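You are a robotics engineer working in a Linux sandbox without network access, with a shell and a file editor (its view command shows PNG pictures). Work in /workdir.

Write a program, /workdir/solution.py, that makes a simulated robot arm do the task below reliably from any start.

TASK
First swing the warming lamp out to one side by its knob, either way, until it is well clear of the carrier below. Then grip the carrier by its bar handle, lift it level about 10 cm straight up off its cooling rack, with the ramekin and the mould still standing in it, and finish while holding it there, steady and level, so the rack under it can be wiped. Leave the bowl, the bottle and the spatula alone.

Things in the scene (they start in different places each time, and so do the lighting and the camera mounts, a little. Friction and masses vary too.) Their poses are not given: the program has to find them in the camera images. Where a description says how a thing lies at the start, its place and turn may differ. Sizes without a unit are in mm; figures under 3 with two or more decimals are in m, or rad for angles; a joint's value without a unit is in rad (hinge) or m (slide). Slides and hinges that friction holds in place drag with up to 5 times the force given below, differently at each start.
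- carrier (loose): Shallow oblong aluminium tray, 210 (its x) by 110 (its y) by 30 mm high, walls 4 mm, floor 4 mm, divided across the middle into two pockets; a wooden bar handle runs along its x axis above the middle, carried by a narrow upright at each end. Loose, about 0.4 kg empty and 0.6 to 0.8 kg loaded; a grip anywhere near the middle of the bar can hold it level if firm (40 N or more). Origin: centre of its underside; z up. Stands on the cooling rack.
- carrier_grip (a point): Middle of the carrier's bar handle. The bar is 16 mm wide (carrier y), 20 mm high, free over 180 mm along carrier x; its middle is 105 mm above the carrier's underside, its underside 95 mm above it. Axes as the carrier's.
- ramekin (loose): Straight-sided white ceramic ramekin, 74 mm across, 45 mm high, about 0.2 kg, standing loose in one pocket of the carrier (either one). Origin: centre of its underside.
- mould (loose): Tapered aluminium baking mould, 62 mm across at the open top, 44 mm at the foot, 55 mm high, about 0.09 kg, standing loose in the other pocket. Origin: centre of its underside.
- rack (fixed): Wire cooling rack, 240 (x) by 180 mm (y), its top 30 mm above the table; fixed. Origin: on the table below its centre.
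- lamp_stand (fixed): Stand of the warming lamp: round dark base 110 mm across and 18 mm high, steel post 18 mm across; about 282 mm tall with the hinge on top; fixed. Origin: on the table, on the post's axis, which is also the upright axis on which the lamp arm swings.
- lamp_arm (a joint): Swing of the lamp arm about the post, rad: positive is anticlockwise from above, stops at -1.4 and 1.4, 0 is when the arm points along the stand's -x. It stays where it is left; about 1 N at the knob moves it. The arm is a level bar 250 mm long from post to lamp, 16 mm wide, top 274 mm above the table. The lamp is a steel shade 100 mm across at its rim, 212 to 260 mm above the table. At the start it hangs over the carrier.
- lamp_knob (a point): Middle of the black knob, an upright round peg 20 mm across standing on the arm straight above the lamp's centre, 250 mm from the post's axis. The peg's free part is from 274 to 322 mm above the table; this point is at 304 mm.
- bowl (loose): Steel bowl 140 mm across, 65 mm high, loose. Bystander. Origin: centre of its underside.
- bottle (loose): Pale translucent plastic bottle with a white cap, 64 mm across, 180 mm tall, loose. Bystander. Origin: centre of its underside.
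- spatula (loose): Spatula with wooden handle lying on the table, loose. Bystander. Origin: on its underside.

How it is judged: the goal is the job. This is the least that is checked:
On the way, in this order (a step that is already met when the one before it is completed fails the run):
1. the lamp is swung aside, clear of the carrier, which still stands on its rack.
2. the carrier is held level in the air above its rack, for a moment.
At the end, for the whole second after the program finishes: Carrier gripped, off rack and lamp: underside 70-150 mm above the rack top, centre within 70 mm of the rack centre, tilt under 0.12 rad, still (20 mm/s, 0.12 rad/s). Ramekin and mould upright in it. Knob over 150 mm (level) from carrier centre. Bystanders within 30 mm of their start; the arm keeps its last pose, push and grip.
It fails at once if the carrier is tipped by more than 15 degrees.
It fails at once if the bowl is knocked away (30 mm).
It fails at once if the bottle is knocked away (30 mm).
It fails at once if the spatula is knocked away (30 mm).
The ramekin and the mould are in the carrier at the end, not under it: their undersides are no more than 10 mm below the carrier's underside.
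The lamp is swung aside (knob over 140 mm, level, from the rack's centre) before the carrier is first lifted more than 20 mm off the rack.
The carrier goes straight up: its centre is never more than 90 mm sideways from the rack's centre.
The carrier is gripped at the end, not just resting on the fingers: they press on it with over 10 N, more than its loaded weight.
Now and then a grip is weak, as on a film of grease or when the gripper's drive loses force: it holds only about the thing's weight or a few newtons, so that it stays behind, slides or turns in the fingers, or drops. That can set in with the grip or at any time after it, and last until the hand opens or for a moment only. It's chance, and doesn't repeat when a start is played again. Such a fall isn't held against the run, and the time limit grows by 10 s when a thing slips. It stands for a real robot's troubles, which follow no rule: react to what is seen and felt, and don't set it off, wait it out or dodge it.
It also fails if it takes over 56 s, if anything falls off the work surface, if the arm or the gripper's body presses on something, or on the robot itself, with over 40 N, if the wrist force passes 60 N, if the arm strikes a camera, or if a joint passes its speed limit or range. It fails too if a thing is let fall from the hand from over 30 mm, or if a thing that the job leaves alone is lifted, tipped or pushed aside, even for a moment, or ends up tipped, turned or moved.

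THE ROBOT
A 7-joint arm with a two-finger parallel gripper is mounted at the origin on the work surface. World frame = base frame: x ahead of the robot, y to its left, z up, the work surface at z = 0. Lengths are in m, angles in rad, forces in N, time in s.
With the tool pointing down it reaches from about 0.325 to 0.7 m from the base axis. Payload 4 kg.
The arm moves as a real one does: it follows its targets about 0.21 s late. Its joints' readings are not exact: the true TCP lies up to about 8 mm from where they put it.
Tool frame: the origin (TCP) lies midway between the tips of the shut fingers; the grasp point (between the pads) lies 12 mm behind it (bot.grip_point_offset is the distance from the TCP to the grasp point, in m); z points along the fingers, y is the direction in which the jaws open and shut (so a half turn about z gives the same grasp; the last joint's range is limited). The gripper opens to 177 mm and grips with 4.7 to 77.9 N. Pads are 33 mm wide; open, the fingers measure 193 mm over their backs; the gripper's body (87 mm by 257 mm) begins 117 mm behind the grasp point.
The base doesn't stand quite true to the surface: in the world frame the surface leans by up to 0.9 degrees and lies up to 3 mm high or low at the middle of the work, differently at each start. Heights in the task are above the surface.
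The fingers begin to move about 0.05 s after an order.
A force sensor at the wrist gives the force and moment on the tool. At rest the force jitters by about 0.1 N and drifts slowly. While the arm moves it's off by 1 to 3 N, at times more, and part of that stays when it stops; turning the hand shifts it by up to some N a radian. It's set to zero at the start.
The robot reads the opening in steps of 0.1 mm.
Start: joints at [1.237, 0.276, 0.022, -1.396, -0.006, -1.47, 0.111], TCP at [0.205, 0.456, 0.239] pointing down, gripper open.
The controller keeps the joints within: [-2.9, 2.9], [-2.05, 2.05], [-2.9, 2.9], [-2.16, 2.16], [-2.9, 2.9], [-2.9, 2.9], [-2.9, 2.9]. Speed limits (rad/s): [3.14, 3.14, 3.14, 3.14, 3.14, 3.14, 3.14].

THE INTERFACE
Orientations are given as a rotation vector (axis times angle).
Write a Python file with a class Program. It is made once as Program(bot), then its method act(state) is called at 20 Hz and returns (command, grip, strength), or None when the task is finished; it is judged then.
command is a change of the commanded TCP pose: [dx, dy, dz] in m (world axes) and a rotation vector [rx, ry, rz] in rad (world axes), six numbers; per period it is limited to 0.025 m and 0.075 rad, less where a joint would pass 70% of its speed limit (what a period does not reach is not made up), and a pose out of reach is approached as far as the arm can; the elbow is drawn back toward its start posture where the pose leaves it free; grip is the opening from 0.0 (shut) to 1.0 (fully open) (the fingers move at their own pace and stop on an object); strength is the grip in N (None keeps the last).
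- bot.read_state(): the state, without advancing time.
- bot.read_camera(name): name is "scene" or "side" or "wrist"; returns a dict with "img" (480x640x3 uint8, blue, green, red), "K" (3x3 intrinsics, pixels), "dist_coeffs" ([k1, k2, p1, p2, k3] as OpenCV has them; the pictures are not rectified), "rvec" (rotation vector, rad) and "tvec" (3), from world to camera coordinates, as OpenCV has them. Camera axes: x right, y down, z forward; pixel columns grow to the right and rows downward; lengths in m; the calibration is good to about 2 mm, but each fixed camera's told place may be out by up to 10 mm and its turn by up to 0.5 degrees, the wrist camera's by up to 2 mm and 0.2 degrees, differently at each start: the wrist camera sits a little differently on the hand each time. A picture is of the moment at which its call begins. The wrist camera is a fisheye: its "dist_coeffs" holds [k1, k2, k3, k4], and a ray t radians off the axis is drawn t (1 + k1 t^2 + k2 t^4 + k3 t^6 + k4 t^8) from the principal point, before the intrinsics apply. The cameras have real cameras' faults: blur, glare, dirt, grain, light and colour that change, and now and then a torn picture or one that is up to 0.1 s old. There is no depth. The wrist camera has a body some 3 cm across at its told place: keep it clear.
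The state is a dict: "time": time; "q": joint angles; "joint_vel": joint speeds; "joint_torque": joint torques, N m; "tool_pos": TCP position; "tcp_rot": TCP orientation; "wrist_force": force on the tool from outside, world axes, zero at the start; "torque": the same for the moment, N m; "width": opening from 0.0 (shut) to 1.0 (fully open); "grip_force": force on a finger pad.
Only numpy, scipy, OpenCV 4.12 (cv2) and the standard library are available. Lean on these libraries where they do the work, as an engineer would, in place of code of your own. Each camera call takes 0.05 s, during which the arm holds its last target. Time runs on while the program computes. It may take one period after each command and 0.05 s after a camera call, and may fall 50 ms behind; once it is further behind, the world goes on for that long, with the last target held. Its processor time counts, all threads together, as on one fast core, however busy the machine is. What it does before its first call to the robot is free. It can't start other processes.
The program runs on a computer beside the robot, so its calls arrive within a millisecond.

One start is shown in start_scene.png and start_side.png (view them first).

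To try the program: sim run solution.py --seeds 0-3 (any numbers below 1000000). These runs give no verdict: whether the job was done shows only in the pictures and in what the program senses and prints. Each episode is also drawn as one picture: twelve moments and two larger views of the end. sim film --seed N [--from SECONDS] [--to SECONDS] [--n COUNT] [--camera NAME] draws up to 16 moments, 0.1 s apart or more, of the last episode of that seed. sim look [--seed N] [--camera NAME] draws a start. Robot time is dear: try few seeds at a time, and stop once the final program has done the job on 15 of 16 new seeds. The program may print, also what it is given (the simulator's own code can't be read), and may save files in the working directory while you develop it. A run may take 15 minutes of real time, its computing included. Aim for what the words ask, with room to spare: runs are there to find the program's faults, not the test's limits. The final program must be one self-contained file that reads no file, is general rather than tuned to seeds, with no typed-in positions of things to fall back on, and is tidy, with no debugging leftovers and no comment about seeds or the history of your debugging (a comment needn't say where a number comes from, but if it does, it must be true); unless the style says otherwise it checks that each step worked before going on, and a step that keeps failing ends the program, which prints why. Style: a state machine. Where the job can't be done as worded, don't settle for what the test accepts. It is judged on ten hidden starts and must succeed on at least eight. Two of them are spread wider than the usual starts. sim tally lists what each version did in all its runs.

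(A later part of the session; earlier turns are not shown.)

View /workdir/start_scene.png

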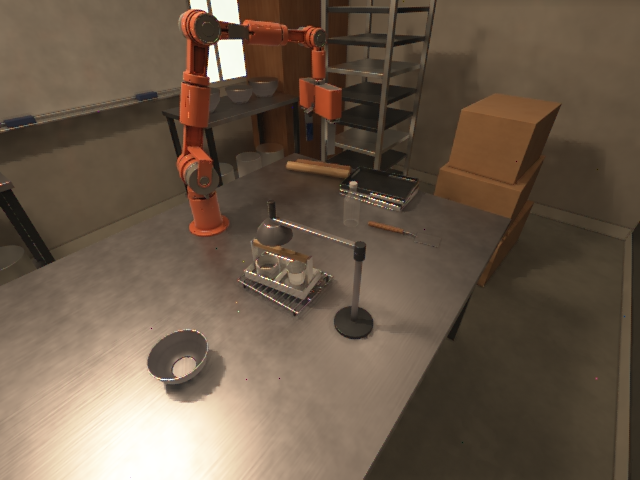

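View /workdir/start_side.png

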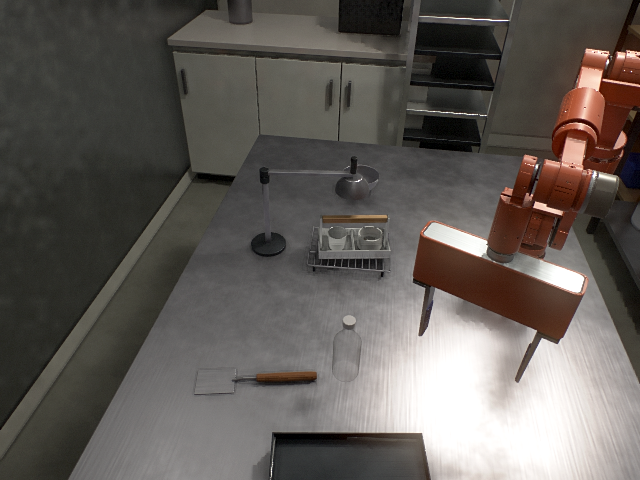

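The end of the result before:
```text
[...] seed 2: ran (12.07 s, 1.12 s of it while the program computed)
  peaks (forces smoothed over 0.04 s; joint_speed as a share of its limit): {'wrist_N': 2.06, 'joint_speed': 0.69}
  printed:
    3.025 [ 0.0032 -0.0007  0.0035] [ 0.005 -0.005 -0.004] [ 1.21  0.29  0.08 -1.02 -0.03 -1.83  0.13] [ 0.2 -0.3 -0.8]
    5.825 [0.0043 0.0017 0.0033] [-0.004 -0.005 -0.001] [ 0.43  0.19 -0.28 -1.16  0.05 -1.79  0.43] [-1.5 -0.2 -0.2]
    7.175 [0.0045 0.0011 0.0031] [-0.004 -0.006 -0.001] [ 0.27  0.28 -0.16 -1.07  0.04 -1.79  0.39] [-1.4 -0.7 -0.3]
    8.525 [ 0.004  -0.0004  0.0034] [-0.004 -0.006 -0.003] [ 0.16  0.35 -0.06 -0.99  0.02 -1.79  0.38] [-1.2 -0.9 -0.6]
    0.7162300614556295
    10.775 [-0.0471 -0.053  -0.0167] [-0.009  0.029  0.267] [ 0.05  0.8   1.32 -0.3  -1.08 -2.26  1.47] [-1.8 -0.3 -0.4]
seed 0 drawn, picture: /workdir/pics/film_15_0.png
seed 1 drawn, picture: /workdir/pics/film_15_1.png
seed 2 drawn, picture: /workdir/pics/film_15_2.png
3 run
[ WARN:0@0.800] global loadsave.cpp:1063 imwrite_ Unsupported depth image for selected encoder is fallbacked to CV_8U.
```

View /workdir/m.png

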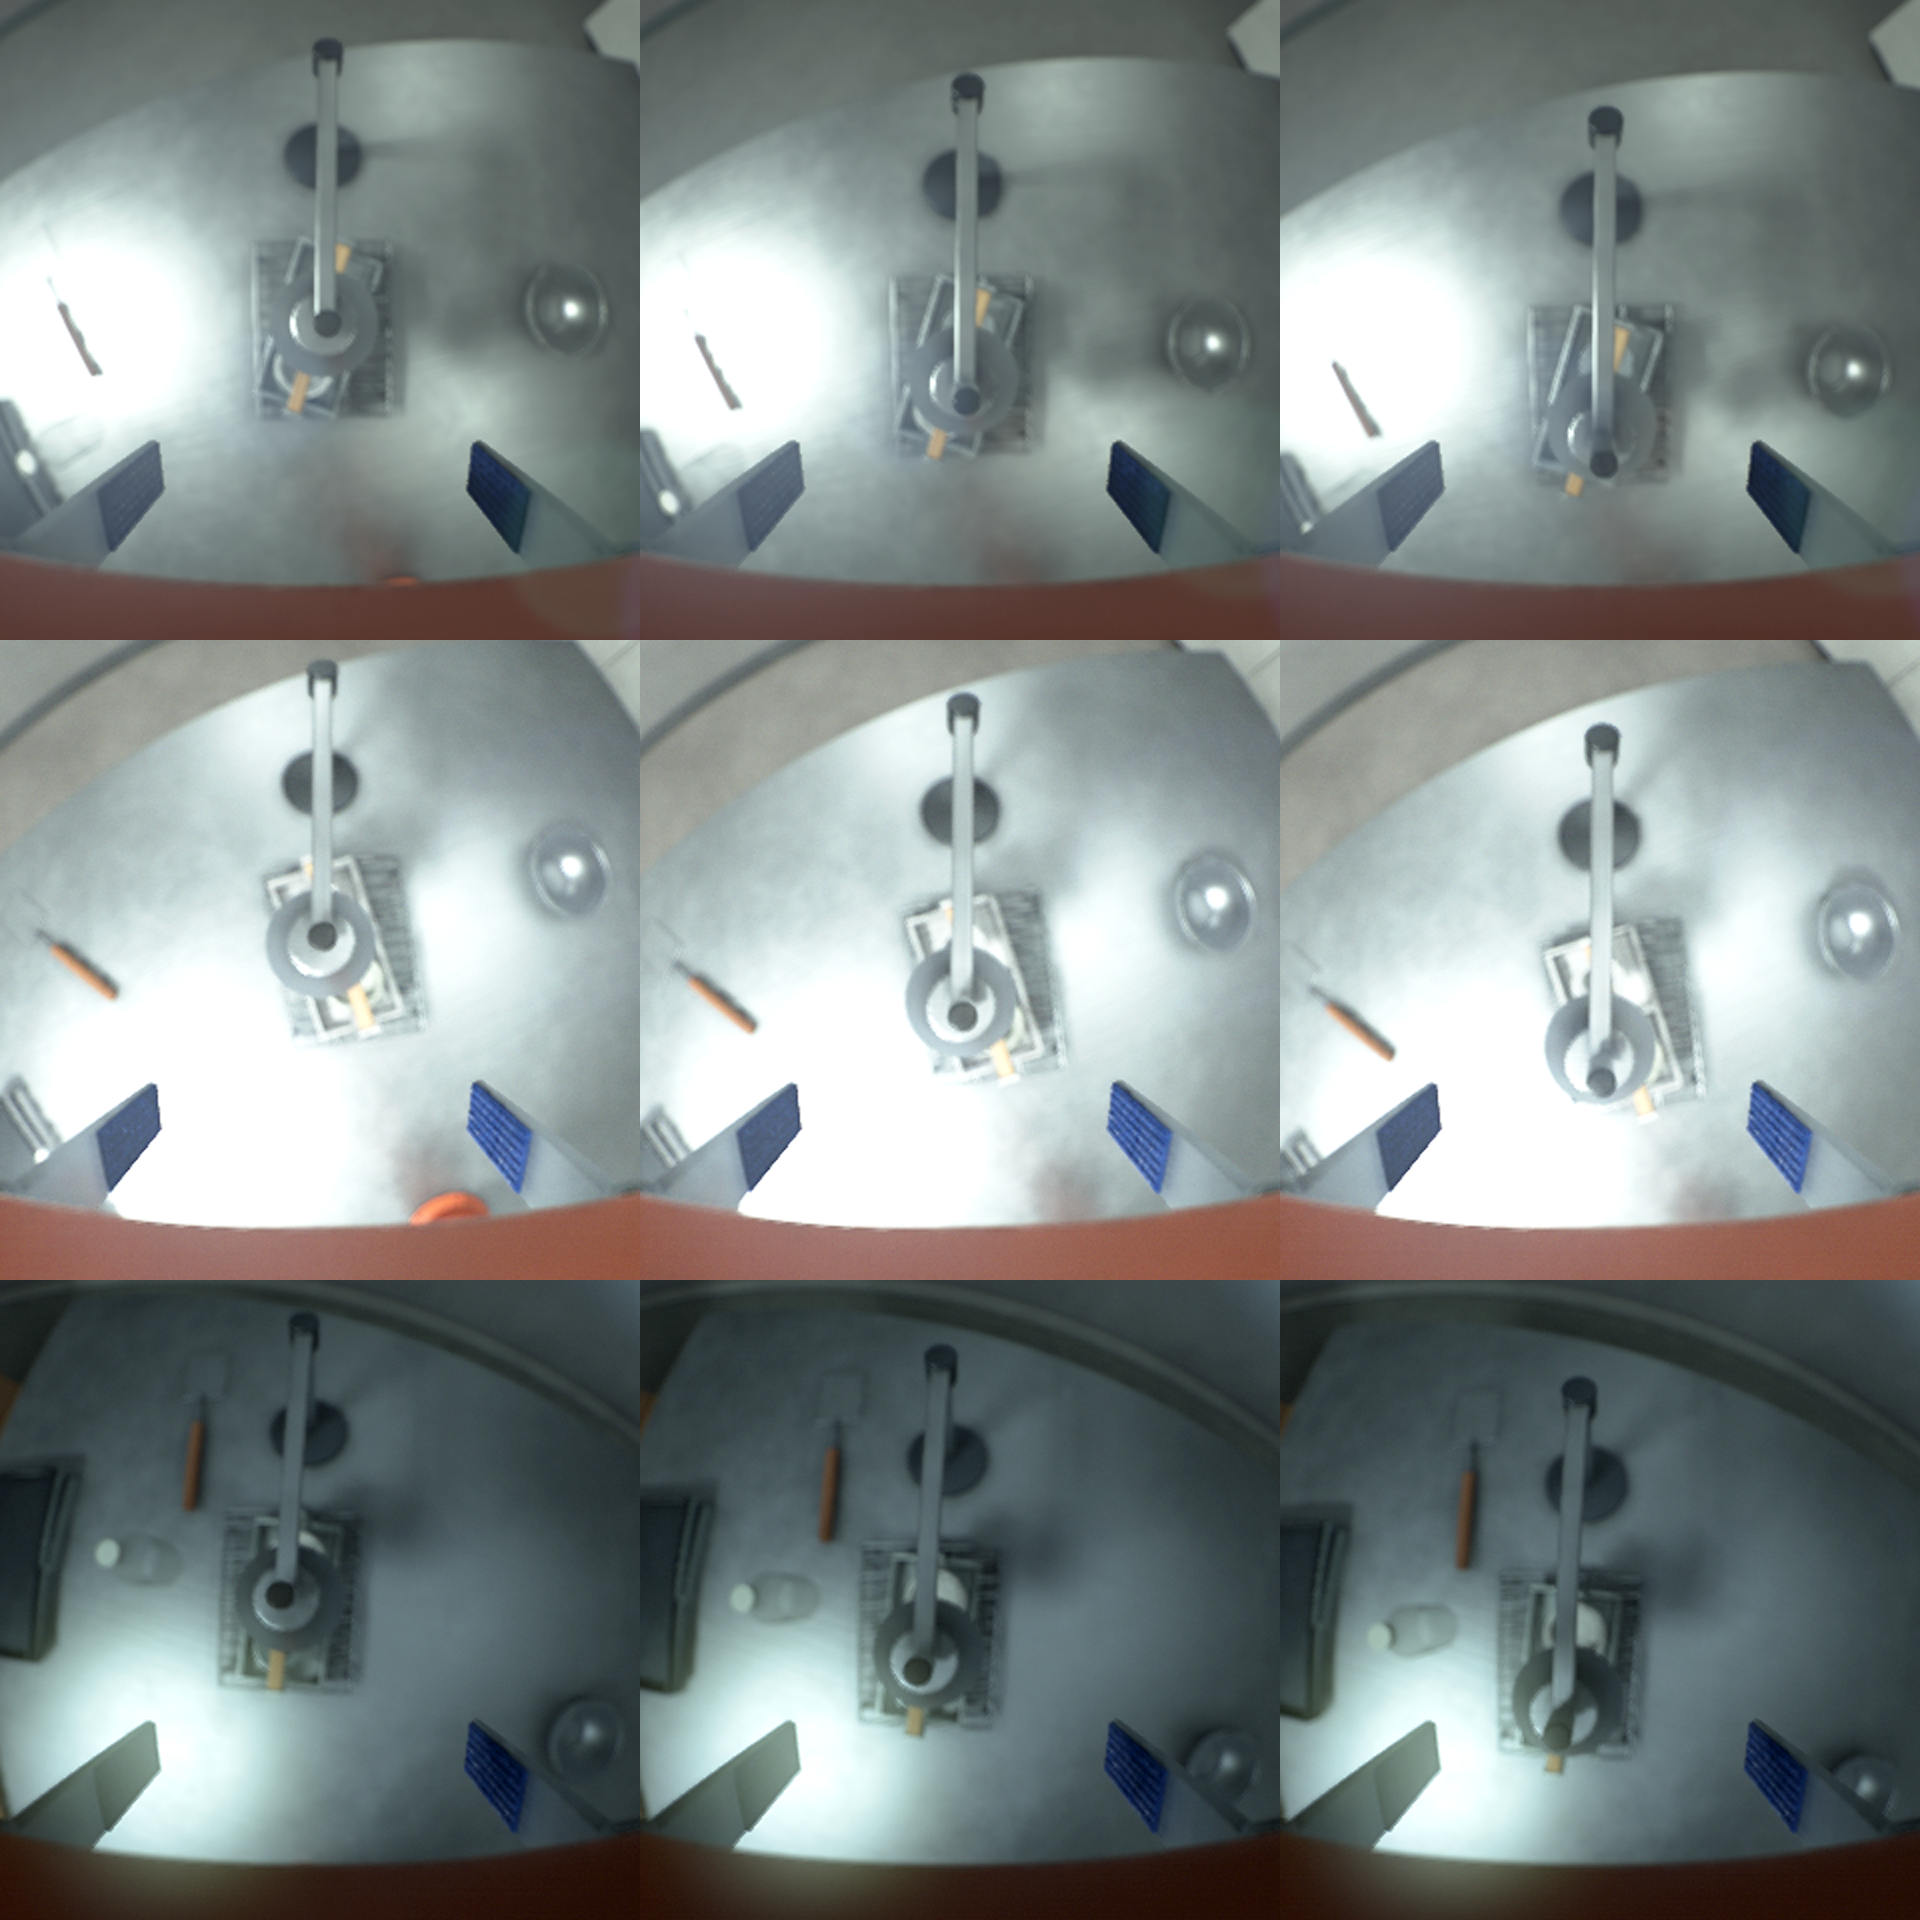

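```bash
cd /workdir; cat > solution.py <<'E'
"""Swing the warming lamp aside by its knob, then lift the carrier and hold it level.

The fixed cameras give rough places and the wrist camera refines them from straight above.

    SURVEY -> SIGHT_KNOB -> GRIP_KNOB -> SWING -> RELEASE_KNOB -> SIGHT_KNOB (lamp clear)
           -> SIGHT_BAR -> GRIP_BAR -> LIFT -> HOLD -> DONE

A missed or slipping grip on the bar leads through SET_DOWN and RELEASE_BAR back to SIGHT_BAR.
Units are m, rad, N and s; heights are above the table.
"""
from collections import Counter, namedtuple
from enum import Enum, auto

import cv2
import numpy as np
from scipy import ndimage
from scipy.spatial.transform import Rotation

Cylinder = namedtuple("Cylinder", "radius bottom top")
Bar = namedtuple("Bar", "centre yaw")
Slip = namedtuple("Slip", "sink tilt")

# The things.
KNOB = Cylinder(0.010, 0.274, 0.322)
KNOB_CAP = Cylinder(0.010, 0.320, 0.322)
HINGE = Cylinder(0.016, 0.238, 0.282)
STAND_BASE = Cylinder(0.055, 0.0, 0.018)
LAMP_ARM = 0.250
SHADE_RADIUS = 0.050
BAR_LENGTH, BAR_WIDTH = 0.180, 0.016
BAR_Z, BAR_TOP_Z = 0.135, 0.145
TRAY_HALF = np.array([0.105, 0.055])
TRAY_RIM_Z = 0.060

# The robot.
PERIOD = 0.05
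LAG = 0.21
MAX_OPENING = 0.177
HAND_HALF = np.array([0.0435, 0.1285])
HAND_LENGTH = 0.36          # roughly, from the wrist to the TCP
CAMERA_AHEAD = 0.08         # wrist camera from the TCP, along the tool's x
WORK_CENTRE, WORK_HALF = (0.5, 0.0), 0.45   # searched square, covering the reach ahead of the arm

# The plan.
TRAVEL_Z = 0.360
UPRIGHT_REACH = 0.60        # easy reach at TRAVEL_Z with the tool straight down
KNOB_GRIP_Z = 0.292
BAR_SIGHT_Z = 0.210
BAR_GRIP_Z = 0.115
LIFT_HEIGHT = 0.103
OPENING = 0.070
KNOB_STRENGTH, LIGHT_STRENGTH, BAR_STRENGTH = 12.0, 20.0, 70.0
KNOB_CLEARANCE = 0.195      # least distance from the knob to the carrier's centre
HAND_CLEARANCE = 0.025      # least gap between the lamp and the hand on the bar
SWING_SPARE = 0.025         # the swing aims this far beyond both
TOUCH_FORCE, JAM_FORCE = 12.0, 25.0
MAX_SINK, MAX_TILT = 0.010, 0.06
MAX_TRIES = 5
# Each new try looks from a slightly different place (ahead, left), to get round glare and dirt.
SIGHT_OFFSETS = np.array([(0, 0), (0.03, 0), (-0.03, 0.015), (0.015, -0.025), (0.015, 0.025)])


# ---------------------------------------------------------------- geometry

def unit(angle):
    return np.stack([np.cos(angle), np.sin(angle)], axis=-1)


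def bearing(vector):
    return np.arctan2(vector[..., 1], vector[..., 0])


def axes(yaw):
    """Rows are the level x and y axes of a frame turned by yaw."""
    return unit(np.array([yaw, yaw + np.pi / 2]))


def wrap(angle, period=2 * np.pi):
    return (angle + period / 2) % period - period / 2


def distance(a, b):
    return np.linalg.norm(a - b, axis=-1)


def make_grid(centre, half, step, yaw=0.0):
    """Level grid of places, indexed [y, x], with half-size `half` (one number or x and y)."""
    counts = np.round(np.broadcast_to(half, 2) / step)
    ticks = [np.arange(-n, n + 1) * step for n in counts]
    return np.stack(np.meshgrid(*ticks), axis=-1) @ axes(yaw) + centre


def hand_rotation(pose):
    """Tool down at pose (x, y, z, yaw), leaning outward only where the reach needs it."""
    easy_reach = UPRIGHT_REACH + 0.8 * (TRAVEL_Z - pose[2])
    lean = max(0.0, np.hypot(*pose[:2]) - easy_reach) / HAND_LENGTH
    lean_axis = np.append(unit(bearing(pose) - np.pi / 2), 0.0)
    return Rotation.from_rotvec(lean * lean_axis) * Rotation.from_euler("xz", [np.pi, pose[3]])


def lamp_margin(knob, post, bar):
    """Room to spare between the lamp and the carrier with the hand on it; negative if too close."""
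    lamp = (np.linspace(post, knob, 25) - bar.centre) @ axes(bar.yaw).T
    gaps = np.linalg.norm(np.clip(abs(lamp) - HAND_HALF, 0, None), axis=1)
    gaps[:-1] -= HINGE.radius
    gaps[-1] -= SHADE_RADIUS
    return min(gaps.min() - HAND_CLEARANCE, distance(knob, bar.centre) - KNOB_CLEARANCE)


def plan_swing(knob, post, bar, sides):
    """The swing that clears the carrier and ends nearest the robot, or None."""
    options = []
    for side in sides:
        for swing in side * np.arange(0.05, 2.6, 0.02):
            end = post + LAMP_ARM * unit(bearing(knob - post) + swing)
            if lamp_margin(end, post, bar) > SWING_SPARE:
                options.append((np.hypot(*end), swing))
                break
    return min(options)[1] if options else None


# ---------------------------------------------------------------- vision

class View:
    """A still picture with its calibration; the median of three shots removes tears and grain."""

    def __init__(self, bot, name):
        shots = [bot.read_camera(name) for _ in range(3)]
        a, b, c = (shot["img"] for shot in shots)
        self.img = np.clip(a, np.minimum(b, c), np.maximum(b, c)).astype(np.float32)
        self.log_grey = np.log(cv2.GaussianBlur(self.img.mean(axis=2), (0, 0), 0.6) + 10)
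        self.lens = cv2.fisheye if name == "wrist" else cv2
        self.K, self.dist, self.rvec, self.tvec = (
            np.array(shots[-1][key], float) for key in ("K", "dist_coeffs", "rvec", "tvec"))
        self.R = cv2.Rodrigues(self.rvec)[0]
        self.eye = -self.R.T @ self.tvec

    def project(self, points):
        pixels, _ = self.lens.projectPoints(
            points.reshape(-1, 1, 3), self.rvec, self.tvec, self.K, self.dist)
        return pixels.reshape(*points.shape[:-1], 2).astype(np.float32)

    def plan(self, image, grid, z):
        """One of this view's images redrawn on a level grid at height z."""
        corner = grid[0, 0]
        to_ray = np.column_stack([self.R[:, :2] @ (grid[0, 1] - corner),
                                  self.R[:, :2] @ (grid[1, 0] - corner),
                                  self.R @ np.append(corner, z) + self.tvec])
        maps = self.lens.initUndistortRectifyMap(
            self.K, self.dist, np.linalg.inv(to_ray), np.eye(3), grid.shape[1::-1], cv2.CV_32FC1)
        return cv2.remap(image, *maps, cv2.INTER_LINEAR, borderMode=cv2.BORDER_REPLICATE)

    def woodiness(self, grid, z):
        """Plan of how much more yellow-brown each place is than the grey around it."""
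        blue, green, red = cv2.split(self.plan(self.img, grid, z) + 15)
        warm, yellow = np.log(red / blue), np.log(green / blue)
        wood = np.minimum(warm - np.median(warm), 2.5 * (yellow - np.median(yellow)))
        return np.clip(wood, 0, None)

    def detail(self, grid, z):
        """Plan of the fine detail, without the slow changes that light and shadow make."""
        plan = self.plan(self.log_grey, grid, z)
        return plan - cv2.GaussianBlur(plan, (0, 0), 4)

    def darkness(self, places, cylinder):
        """For a cylinder at each place, how much darker (-1..1) its outline is inside than out."""
        radius, bottom, top = cylinder
        rim = np.linspace(-1.1, 1.1, 5)
        flank = np.linspace(0.15, 0.85, 4 if top - bottom > radius else 1)
        around = np.r_[rim, rim + np.pi, np.repeat([np.pi / 2, -np.pi / 2], len(flank))]
        up = np.r_[np.repeat([1, 0], len(rim)), flank, flank]
        spokes = unit(bearing(places - self.eye[:2])[:, None] + around)

        def outline(grow):
            xy = places[:, None] + (radius + grow) * spokes
            z = np.broadcast_to(bottom - grow / 2 + up * (top - bottom + grow), xy.shape[:2])
            return cv2.remap(self.log_grey, self.project(np.dstack([xy, z])), None,
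                             cv2.INTER_LINEAR, borderMode=cv2.BORDER_REPLICATE)

        margin = 0.003 + 0.05 * radius
        return np.tanh((outline(margin) - outline(-margin)) / 0.35).mean(axis=1)


def find_dark_upright(views, cylinders, grid, allowed, slack):
    """The allowed grid place where dark cylinders stand, or None.

    The views, and the cylinders, may disagree by `slack` grid cells.
    """
    places = grid[allowed]
    scores = []
    for view in views:
        for cylinder in cylinders:
            score = np.zeros(allowed.shape)
            score[allowed] = view.darkness(places, cylinder)
            score = ndimage.maximum_filter(score, 2 * slack + 1)
            scores.append(ndimage.gaussian_filter(score, max(1, slack / 2))[allowed])
    score = np.mean(scores, axis=0)
    return places[score.argmax()] if score.max() > 0.35 else None


def find_knob(views, cylinder, guess, within, step, slack):
    grid = make_grid(guess, within, step)
    return find_dark_upright(views, [cylinder], grid, distance(grid, guess) < within, slack)


def find_post(views, knob, guess, within, step, slack):
    grid = make_grid(guess, within, step)
    on_circle = abs(distance(grid, knob) - LAMP_ARM) < 10 * step
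    return find_dark_upright(views, [HINGE, STAND_BASE], grid, on_circle, slack)


def find_bar(views, guess, within):
    """The wooden strip on which all views agree at the bar's height, or None."""
    step = 0.005
    grid = make_grid(guess, within, step)
    woods = [np.minimum(view.woodiness(grid, BAR_Z), 0.25) for view in views]
    patch = make_grid((0, 0), 0.11, step)
    best_score, best = 0.03, None
    for yaw in np.linspace(0, np.pi, 36, endpoint=False):
        along, across = np.moveaxis(patch @ axes(yaw).T, -1, 0)
        strips = [(abs(along) < BAR_LENGTH / 2) & (abs(across - offset) < BAR_WIDTH / 2)
                  for offset in (0, -0.04, 0.04)]
        score = 1.0
        for wood in woods:
            middle, left, right = (cv2.filter2D(wood, -1, s / s.sum()) for s in strips)
            ridge = np.clip(middle - np.maximum(left, right), 0, None)
            ridge = cv2.GaussianBlur(cv2.dilate(ridge, np.ones((5, 5))), (0, 0), 2)
            score = score * ridge ** (1 / len(woods))
        if score.max() > best_score:
            best_score, best = score.max(), Bar(grid.reshape(-1, 2)[score.argmax()], yaw)
    return best and facing_out(best)


def measure_bar(view, guess):
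    """The bar as seen from close above, or None if no wood of its size shows near the guess."""
    rough = find_bar([view], guess, 0.17)
    if rough is None:
        return None
    step = 0.001
    grid = make_grid(rough.centre, (0.13, 0.04), step, rough.yaw)
    wood = cv2.GaussianBlur(view.woodiness(grid, BAR_TOP_Z), (0, 0), 1.5)
    labels, _ = ndimage.label(wood > 0.4 * np.percentile(wood, 93))
    large = np.bincount(labels.ravel()) * step ** 2 > 2 * BAR_WIDTH ** 2
    points = grid[(labels > 0) & large[labels]]
    if not 0.5 < len(points) * step ** 2 / (BAR_LENGTH * BAR_WIDTH) < 1.8:
        return None
    line = cv2.fitLine((points / step).astype(np.float32), cv2.DIST_L2, 0, 0.01, 0.001).ravel()
    direction, middle = line[:2].astype(float), line[2:] * step
    ends = np.percentile((points - middle) @ direction, [0.5, 99.5])
    if abs(np.ptp(ends) - BAR_LENGTH) > 0.025:
        return None
    return facing_out(Bar(middle + ends.mean() * direction, bearing(direction)))


def facing_out(bar):
    """The same bar with the one of its two yaws that points away from the robot."""
    outward = bearing(bar.centre)
    return Bar(bar.centre, outward + wrap(bar.yaw - outward, np.pi))


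class SlipGauge:
    """Tells how the carrier has moved in the hand, from the half of the tray under the camera."""

    STEP = 0.001
    RANGE = 25      # cells searched each way

    def __init__(self, view, bar):
        centre = bar.centre + 0.055 * unit(bar.yaw)
        self.grid = make_grid(centre, TRAY_HALF[1] + self.RANGE * self.STEP, self.STEP, bar.yaw)
        self.view = view
        inner = slice(self.RANGE, -self.RANGE)
        self.template = view.detail(self.grid, TRAY_RIM_Z)[inner, inner]

    def read(self, view):
        """The slip since the gauge was made, or None if the tray no longer shows under the hand."""
        self.view.log_grey = view.log_grey      # keeping the first pose measures against the hand
        matches = []
        for sink in np.arange(-0.006, 0.040, 0.002):
            detail = self.view.detail(self.grid, TRAY_RIM_Z - sink)
            _, score, _, cell = cv2.minMaxLoc(
                cv2.matchTemplate(detail, self.template, cv2.TM_CCOEFF_NORMED))
            matches.append((score, sink, cell))
        score, sink, cell = max(matches)
        shift = distance(np.array(cell), self.RANGE) * self.STEP
        return Slip(sink, shift / (BAR_Z - TRAY_RIM_Z)) if score > 0.4 else None


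# ---------------------------------------------------------------- motion

class Arm:
    """Motions as generators of commands. A pose is (x, y, z, yaw) of the TCP."""

    def __init__(self, state):
        self.state = state
        self.target = self.pose
        self.rotation = Rotation.from_rotvec(state["tcp_rot"])
        self.opening, self.strength = self.width, LIGHT_STRENGTH

    @property
    def pose(self):
        tool_x = Rotation.from_rotvec(self.state["tcp_rot"]).apply([1, 0, 0])
        return np.append(self.state["tool_pos"], bearing(tool_x))

    @property
    def force(self):
        return np.array(self.state["wrist_force"])

    @property
    def width(self):
        return self.state["width"] * MAX_OPENING

    def has(self, thickness):
        """Whether the fingers have stopped on something of about this thickness."""
        return -0.005 < self.width - thickness < 0.008

    def force_guard(self, limit):
        """A test that is true once the wrist force differs by `limit` from what it is now."""
        zero = self.force
        return lambda: distance(self.force, zero) > limit

    def command(self, pose):
        rotation = hand_rotation(pose)
        change = np.r_[pose[:3] - self.target[:3], (rotation * self.rotation.inv()).as_rotvec()]
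        self.target, self.rotation = pose, rotation
        return change, self.opening / MAX_OPENING, self.strength

    def wait(self, seconds):
        for _ in range(round(seconds / PERIOD)):
            yield self.command(self.target)

    def follow(self, path, seconds, stop=None):
        """Ease along path(0..1) and let the arm catch up. False if `stop` halted it."""
        steps = int(np.ceil(max(seconds, 0.2) / PERIOD))
        eased = np.sin(np.linspace(0, np.pi / 2, steps + 1)[1:]) ** 2
        for share in np.r_[eased, np.ones(round(1.5 * LAG / PERIOD))]:
            if stop and stop():
                yield from self.halt()
                return False
            yield self.command(path(share))
        return True

    def halt(self):
        """Draw the target, which runs ahead, back to where the arm is."""
        for pose in np.linspace(self.target, self.pose, 3)[1:]:
            yield self.command(pose)

    def move(self, xy, z, yaw, speed=0.2, stop=None):
        """Go in a straight line at a mean speed. False if `stop` halted it."""
        start = self.target
        way = np.r_[xy, z, yaw] - start
        way[3] = wrap(way[3])
        seconds = max(np.linalg.norm(way[:3]) / speed, abs(way[3]) / 0.8) + 0.15
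        return (yield from self.follow(lambda share: start + share * way, seconds, stop))

    def place(self, xy, z, yaw):
        """Move through free space, then make up what the arm fell short by."""
        yield from self.move(xy, z, yaw)
        yield from self.wait(0.15)
        self.target = self.pose
        self.rotation = Rotation.from_rotvec(self.state["tcp_rot"])
        yield from self.move(xy, z, yaw)

    def fingers(self, opening, strength):
        """Order the fingers and wait until they stand still."""
        self.opening, self.strength = opening, strength
        yield from self.wait(0.15)
        for _ in range(20):
            before = self.width
            yield from self.wait(0.1)
            if abs(self.width - before) < 0.0003:
                break


# ---------------------------------------------------------------- the job

class State(Enum):
    SURVEY = auto()
    SIGHT_KNOB = auto()
    GRIP_KNOB = auto()
    SWING = auto()
    RELEASE_KNOB = auto()
    SIGHT_BAR = auto()
    GRIP_BAR = auto()
    LIFT = auto()
    HOLD = auto()
    SET_DOWN = auto()
    RELEASE_BAR = auto()
    DONE = auto()
    FAILED = auto()


class Program:
    """Each state is the method of the same name: it yields commands and returns the next state."""

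    def __init__(self, bot):
        cv2.setNumThreads(1)
        self.bot = bot
        self.arm = Arm(bot.read_state())
        self.failures = Counter()
        self.bar = self.knob = self.post = self.swing_angle = None
        self.free_sides = {-1, 1}
        self.gauge = self.slip = self.unloaded_force = None
        self.state = State.SURVEY
        self.commands = self.run()

    def act(self, state):
        self.arm.state = state
        return next(self.commands, None)

    def run(self):
        while self.state not in (State.DONE, State.FAILED):
            self.state = yield from getattr(self, self.state.name.lower())()

    def retry(self, why, then):
        """Count a failure of the present state; go on with `then` unless it keeps failing."""
        self.failures[self.state] += 1
        if self.failures[self.state] >= MAX_TRIES:
            return self.give_up(f"{why}, {MAX_TRIES} tries failed")
        print(f"{self.arm.state['time']:.1f} s, {self.state.name}: {why}; trying again")
        return then

    def give_up(self, why):
        print(f"Giving up in {self.state.name}: {why}")
        return State.FAILED

    def look_down_on(self, place, z, yaw):
        """Bring the wrist camera over a place, crossing before descending, and take a view."""
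        offset = SIGHT_OFFSETS[self.failures[self.state]] - (CAMERA_AHEAD, 0)
        xy = place + offset @ axes(yaw)
        if self.arm.target[2] > z + 0.05:
            yield from self.arm.move(xy, self.arm.target[2], yaw)
        yield from self.arm.move(xy, z, yaw)
        yield from self.arm.wait(0.3)
        return View(self.bot, "wrist")

    def bar_is_firm(self):
        return self.arm.has(BAR_WIDTH) and self.arm.state["grip_force"] > 0.5 * BAR_STRENGTH

    def load(self):
        """The weight hanging from the hand."""
        return self.unloaded_force[2] - self.arm.force[2]

    def survey(self):
        """Find the bar, the knob and the post with the fixed cameras, and rise above the lamp."""
        arm = self.arm
        views = [View(self.bot, name) for name in ("scene", "side")]
        arm.opening = OPENING
        yield from arm.move(arm.target[:2], TRAVEL_Z, arm.target[3])
        self.bar = find_bar(views, WORK_CENTRE, WORK_HALF)
        if self.bar is None:
            return self.retry("the carrier's bar is not seen", State.SURVEY)
        self.knob = find_knob(views, KNOB, self.bar.centre, within=0.11, step=0.003, slack=4)
        if self.knob is None:
            return self.retry("no knob is seen over the carrier", State.SURVEY)
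        self.post = find_post(views, self.knob, self.knob, within=0.3, step=0.004, slack=3)
        if self.post is None:
            return self.retry("the lamp's stand is not seen", State.SURVEY)
        return State.SIGHT_KNOB

    def sight_knob(self):
        """Measure the lamp from above, and decide whether it has yet to be swung."""
        views = [(yield from self.look_down_on(self.knob, TRAVEL_Z, bearing(self.knob)))]
        knob = find_knob(views, KNOB_CAP, self.knob, within=0.045, step=0.001, slack=0)
        if knob is None:
            return self.retry("the knob is not seen from above", State.SIGHT_KNOB)
        post = find_post(views, knob, self.post, within=0.05, step=0.002, slack=1)
        if post is None:
            post = self.post
        self.knob, self.post = knob, knob + LAMP_ARM * unit(bearing(post - knob))
        if lamp_margin(self.knob, self.post, self.bar) > 0:
            return State.SIGHT_BAR
        swung_before = self.swing_angle is not None
        self.swing_angle = plan_swing(self.knob, self.post, self.bar, self.free_sides)
        if self.swing_angle is None:
            return self.give_up("the lamp does not swing clear to either side")
        if swung_before:
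            return self.retry("the lamp is not clear yet", State.GRIP_KNOB)
        return State.GRIP_KNOB

    def grip_knob(self):
        """Grip with the jaws across the lamp's arm, so that a pad's face does the pushing."""
        arm, yaw = self.arm, bearing(self.post - self.knob)
        yield from arm.place(self.knob, TRAVEL_Z - 0.015, yaw)
        touched = arm.force_guard(TOUCH_FORCE)
        if not (yield from arm.move(self.knob, KNOB_GRIP_Z, yaw, 0.08, touched)):
            return self.retry("the fingers met something beside the knob", State.RELEASE_KNOB)
        yield from arm.fingers(0.0, KNOB_STRENGTH)
        if not arm.has(2 * KNOB.radius):
            return self.retry("the fingers missed the knob", State.RELEASE_KNOB)
        return State.SWING

    def swing(self):
        """Lead the knob round the post, turning the hand with it."""
        arm, start = self.arm, bearing(self.post - self.knob)
        jammed = arm.force_guard(JAM_FORCE)

        def arc(share):
            yaw = start + share * self.swing_angle
            return np.r_[self.post - LAMP_ARM * unit(yaw), KNOB_GRIP_Z, yaw]

        def lost_or_jammed():
            return not arm.has(2 * KNOB.radius) or jammed()

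        finished = yield from arm.follow(arc, 0.5 + abs(self.swing_angle) / 0.35, lost_or_jammed)
        if not finished and arm.has(2 * KNOB.radius):
            self.free_sides.discard(np.sign(self.swing_angle))
        self.knob = arm.pose[:2]
        return State.RELEASE_KNOB

    def release_knob(self):
        arm = self.arm
        yield from arm.fingers(OPENING, LIGHT_STRENGTH)
        yield from arm.move(arm.target[:2], TRAVEL_Z, arm.target[3], 0.12)
        return State.SIGHT_KNOB

    def sight_bar(self):
        view = yield from self.look_down_on(self.bar.centre, BAR_SIGHT_Z, self.bar.yaw)
        bar = measure_bar(view, self.bar.centre)
        if bar is None:
            return self.retry("the bar is not seen from above", State.SIGHT_BAR)
        self.bar = bar
        if lamp_margin(self.knob, self.post, bar) < -0.01:
            yield from self.arm.move(self.arm.target[:2], TRAVEL_Z, self.arm.target[3])
            return self.retry("the lamp is still in the way", State.SIGHT_KNOB)
        return State.GRIP_BAR

    def grip_bar(self):
        """Close lightly on the middle of the bar, then grip firmly."""
        arm, (centre, yaw) = self.arm, self.bar
        yield from arm.place(centre, BAR_TOP_Z + 0.03, yaw)
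        touched = arm.force_guard(TOUCH_FORCE)
        if not (yield from arm.move(centre, BAR_GRIP_Z, yaw, 0.07, touched)):
            return self.retry("the fingers met something beside the bar", State.RELEASE_BAR)
        self.unloaded_force = arm.force
        yield from arm.fingers(0.0, LIGHT_STRENGTH)
        yield from arm.fingers(0.0, BAR_STRENGTH)
        if not self.bar_is_firm():
            return self.retry("the grip on the bar is not firm", State.RELEASE_BAR)
        self.gauge, self.slip = SlipGauge(View(self.bot, "wrist"), self.bar), None
        return State.LIFT

    def lift(self):
        centre, yaw = self.bar
        if not (yield from self.arm.move(centre, BAR_GRIP_Z + LIFT_HEIGHT, yaw, 0.06,
                                         lambda: not self.bar_is_firm())):
            return self.retry("the grip gave way", State.SET_DOWN)
        return State.HOLD

    def hold(self):
        """Check by sight and by feel that the carrier hangs as it was gripped."""
        yield from self.arm.wait(0.2)
        slip = self.gauge.read(View(self.bot, "wrist"))
        yield from self.arm.wait(PERIOD)
        if not self.bar_is_firm() or self.load() < 2.5:
            return self.retry("the carrier does not hang firmly from the hand", State.SET_DOWN)
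        if slip is None or slip.sink > MAX_SINK or slip.tilt > MAX_TILT:
            return self.retry("the carrier has moved in the fingers", State.SET_DOWN)
        print(f"Done: the lamp is aside and the carrier ({self.load():.1f} N) is held level")
        return State.DONE

    def set_down(self):
        """Lower the carrier, if it is still between the fingers, until the rack bears it."""
        arm, (centre, yaw) = self.arm, self.bar

        def gone_or_landed():
            return arm.width < BAR_WIDTH / 2 or self.load() < -3.0

        slip = self.gauge.read(View(self.bot, "wrist"))
        sag = 0.04 if slip is None else slip.sink + slip.tilt * TRAY_HALF[0]
        near = min(BAR_GRIP_Z + sag + 0.006, arm.target[2])
        if (yield from arm.move(centre, near, yaw, 0.08, gone_or_landed)):
            yield from arm.move(centre, BAR_GRIP_Z, yaw, 0.015, gone_or_landed)
        return State.RELEASE_BAR

    def release_bar(self):
        arm = self.arm
        yield from arm.fingers(OPENING, LIGHT_STRENGTH)
        yield from arm.move(arm.target[:2], BAR_SIGHT_Z, arm.target[3], 0.15)
        return State.SIGHT_BAR
E
cat > devtail.py <<'E'


import pickle
np.set_printoptions(precision=4,suppress=True,linewidth=200)
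LOG={'shots':[],'st':[],'calls':[]}
def _tr(f,name):
    def g(*a,**k):
        r=f(*a,**k);LOG['calls'].append((name,len(LOG['shots']),r))
        if name=='slip':print('   ',name,r)
        return r
    return g
find_knob=_tr(find_knob,'knob');find_post=_tr(find_post,'post');measure_bar=_tr(measure_bar,'mbar');find_bar=_tr(find_bar,'bar')
SlipGauge.read=_tr(SlipGauge.read,'slip')
class _Bot:
    def __init__(s,b,p): s.b=b;s.p=p
    def read_state(s): return s.b.read_state()
    def read_camera(s,n):
        r=s.b.read_camera(n);LOG['shots'].append((n,s.p.state.name,r));return r
_P=Program
class Program(_P):
    def __init__(s,bot):
        super().__init__(_Bot(bot,s));s.last=None;s.seq=[]
    def act(s,st):
        r=super().act(st);LOG['st'].append((s.state.name,st,s.arm.target))
        if s.state!=s.last: s.seq.append('%s@%.1f'%(s.state.name,st['time']));s.last=s.state
        if r is None:
            key='%06x'%(hash(tuple(np.ravel(LOG['shots'][0][2]['tvec'])))&0xffffff)
            print('KEY',key,' '.join(s.seq[5:]))
            if s.swing_angle: print('swing %.2f knob-bar %.3f margin %.3f reach %.3f'%(s.swing_angle,distance(s.knob,s.bar.centre),lamp_margin(s.knob,s.post,s.bar),np.hypot(*s.knob)),s.bar.centre,'%.2f'%s.bar.yaw)
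            for n in('scene','side'): s.bot.read_camera(n)
            pickle.dump(LOG,open(f'/workdir/data/r_{key}.pkl','wb'))
        return r
E
cat > dev.sh <<'E'
#!/bin/bash
# usage: dev.sh seeds [extra file] [tag]
cat solution.py devtail.py $2 > dev.py
sim run dev.py --seeds $1 | tee out.txt | grep -v 'printed:'
awk -v t="$3" '/^seed [0-9]+:/{s=$2+0} /KEY/{system("mv data/r_"$2".pkl data/run"t"_"s".pkl")}' out.txt
E
chmod +x dev.sh; time ./dev.sh 0-2
```

```text
seed 0: ran (35.46 s, 0.51 s of it while the program computed)
  peaks (forces smoothed over 0.04 s; joint_speed as a share of its limit): {'wrist_N': 12.41, 'joint_speed': 0.33}
    24.4 s, LIFT: the grip gave way; trying again
        slip Slip(sink=np.float64(0.038), tilt=np.float64(0.05497474167490213))
        slip Slip(sink=np.float64(0.0), tilt=np.float64(0.0))
    Done: the lamp is aside and the carrier (6.6 N) is held level
    KEY 34fd9b SIGHT_KNOB@14.1 SIGHT_BAR@16.2 GRIP_BAR@19.4 LIFT@23.3 SET_DOWN@24.4 RELEASE_BAR@24.7 SIGHT_BAR@26.3 GRIP_BAR@27.5 LIFT@31.3 HOLD@33.7 DONE@34.1
    swing 1.03 knob-bar 0.226 margin 0.016 reach 0.580 [ 0.5021 -0.018 ] -0.12
seed 1: ran (27.04 s, 1.09 s of it while the program computed)
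  peaks (forces smoothed over 0.04 s; joint_speed as a share of its limit): {'wrist_N': 21.76, 'joint_speed': 0.34}
        slip Slip(sink=np.float64(0.0), tilt=np.float64(0.0))
    Done: the lamp is aside and the carrier (6.6 N) is held level
    KEY fb7a60 SIGHT_KNOB@13.6 SIGHT_BAR@15.8 GRIP_BAR@19.0 LIFT@22.9 HOLD@25.2 DONE@25.6
    swing 0.91 knob-bar 0.232 margin 0.028 reach 0.615 [0.4582 0.1729] 0.21
seed 2: ran (33.7 s, 0.7 s of it while the program computed)
  peaks (forces smoothed over 0.04 s; joint_speed as a share of its limit): {'wrist_N': 12.03, 'joint_speed': 0.33}
    22.8 s, GRIP_BAR: the grip on the bar is not firm; trying again
        slip Slip(sink=np.float64(0.0), tilt=np.float64(0.0))
    Done: the lamp is aside and the carrier (7.2 N) is held level
    KEY c9c8bd SIGHT_KNOB@13.7 SIGHT_BAR@15.7 GRIP_BAR@19.0 RELEASE_BAR@22.8 SIGHT_BAR@24.6 GRIP_BAR@25.7 LIFT@29.6 HOLD@31.9 DONE@32.3
    swing 0.89 knob-bar 0.222 margin 0.027 reach 0.580 [0.5    0.0132] -0.56
seed 0 drawn, picture: /workdir/pics/film_18_0.png
seed 1 drawn, picture: /workdir/pics/film_18_1.png
seed 2 drawn, picture: /workdir/pics/film_18_2.png
3 run

real	1m0.843s
user	0m0.055s
sys	0m0.029s
```

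View /workdir/pics/film_18_0.png

```bash
cd /workdir; cat > tr.py <<'E'
import pickle,sys,numpy as np
np.set_printoptions(precision=1,suppress=True,linewidth=200)
L=pickle.load(open(f'data/{sys.argv[1]}.pkl','rb'));a,b,k=map(float,sys.argv[2:5])
for n,s,t in [x for x in L['st'] if a<=x[1]['time']<=b][::int(k)]:
    print('%.2f %-10s'%(s['time'],n),s['tool_pos']*1e3,(t[:3]-s['tool_pos'])*1e3,'F',s['wrist_force'],'Ncm',s['torque']*100,'w %.1f g %.1f'%(s['width']*177,s['grip_force']))
E
python3 tr.py run_0 22 25.5 2; echo; python3 tr.py run_2 21.5 23.5 2; echo; python3 tr.py run_1 7 13.5 4;echo; python3 tr.py run_1 20.5 26 3
```

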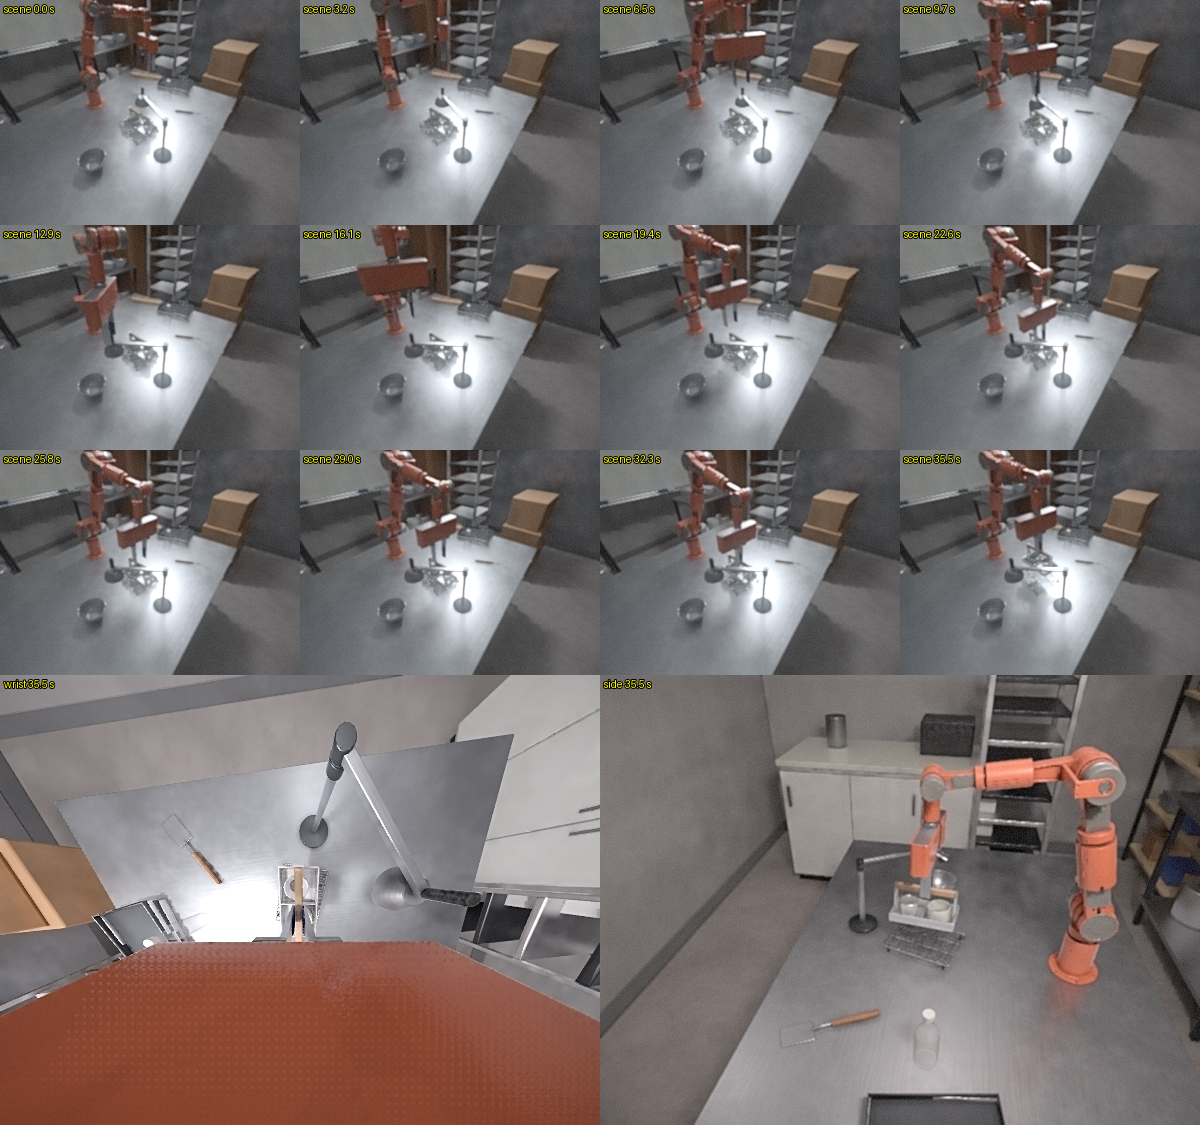

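```text



Traceback (most recent call last):
  File "/workdir/tr.py", line 3, in <module>
    L=pickle.load(open(f'data/{sys.argv[1]}.pkl','rb'));a,b,k=map(float,sys.argv[2:5])
ModuleNotFoundError: No module named 'program'
Traceback (most recent call last):
  File "/workdir/tr.py", line 3, in <module>
    L=pickle.load(open(f'data/{sys.argv[1]}.pkl','rb'));a,b,k=map(float,sys.argv[2:5])
ModuleNotFoundError: No module named 'program'
Traceback (most recent call last):
  File "/workdir/tr.py", line 3, in <module>
    L=pickle.load(open(f'data/{sys.argv[1]}.pkl','rb'));a,b,k=map(float,sys.argv[2:5])
ModuleNotFoundError: No module named 'program'
Traceback (most recent call last):
  File "/workdir/tr.py", line 3, in <module>
    L=pickle.load(open(f'data/{sys.argv[1]}.pkl','rb'));a,b,k=map(float,sys.argv[2:5])
ModuleNotFoundError: No module named 'program'
```

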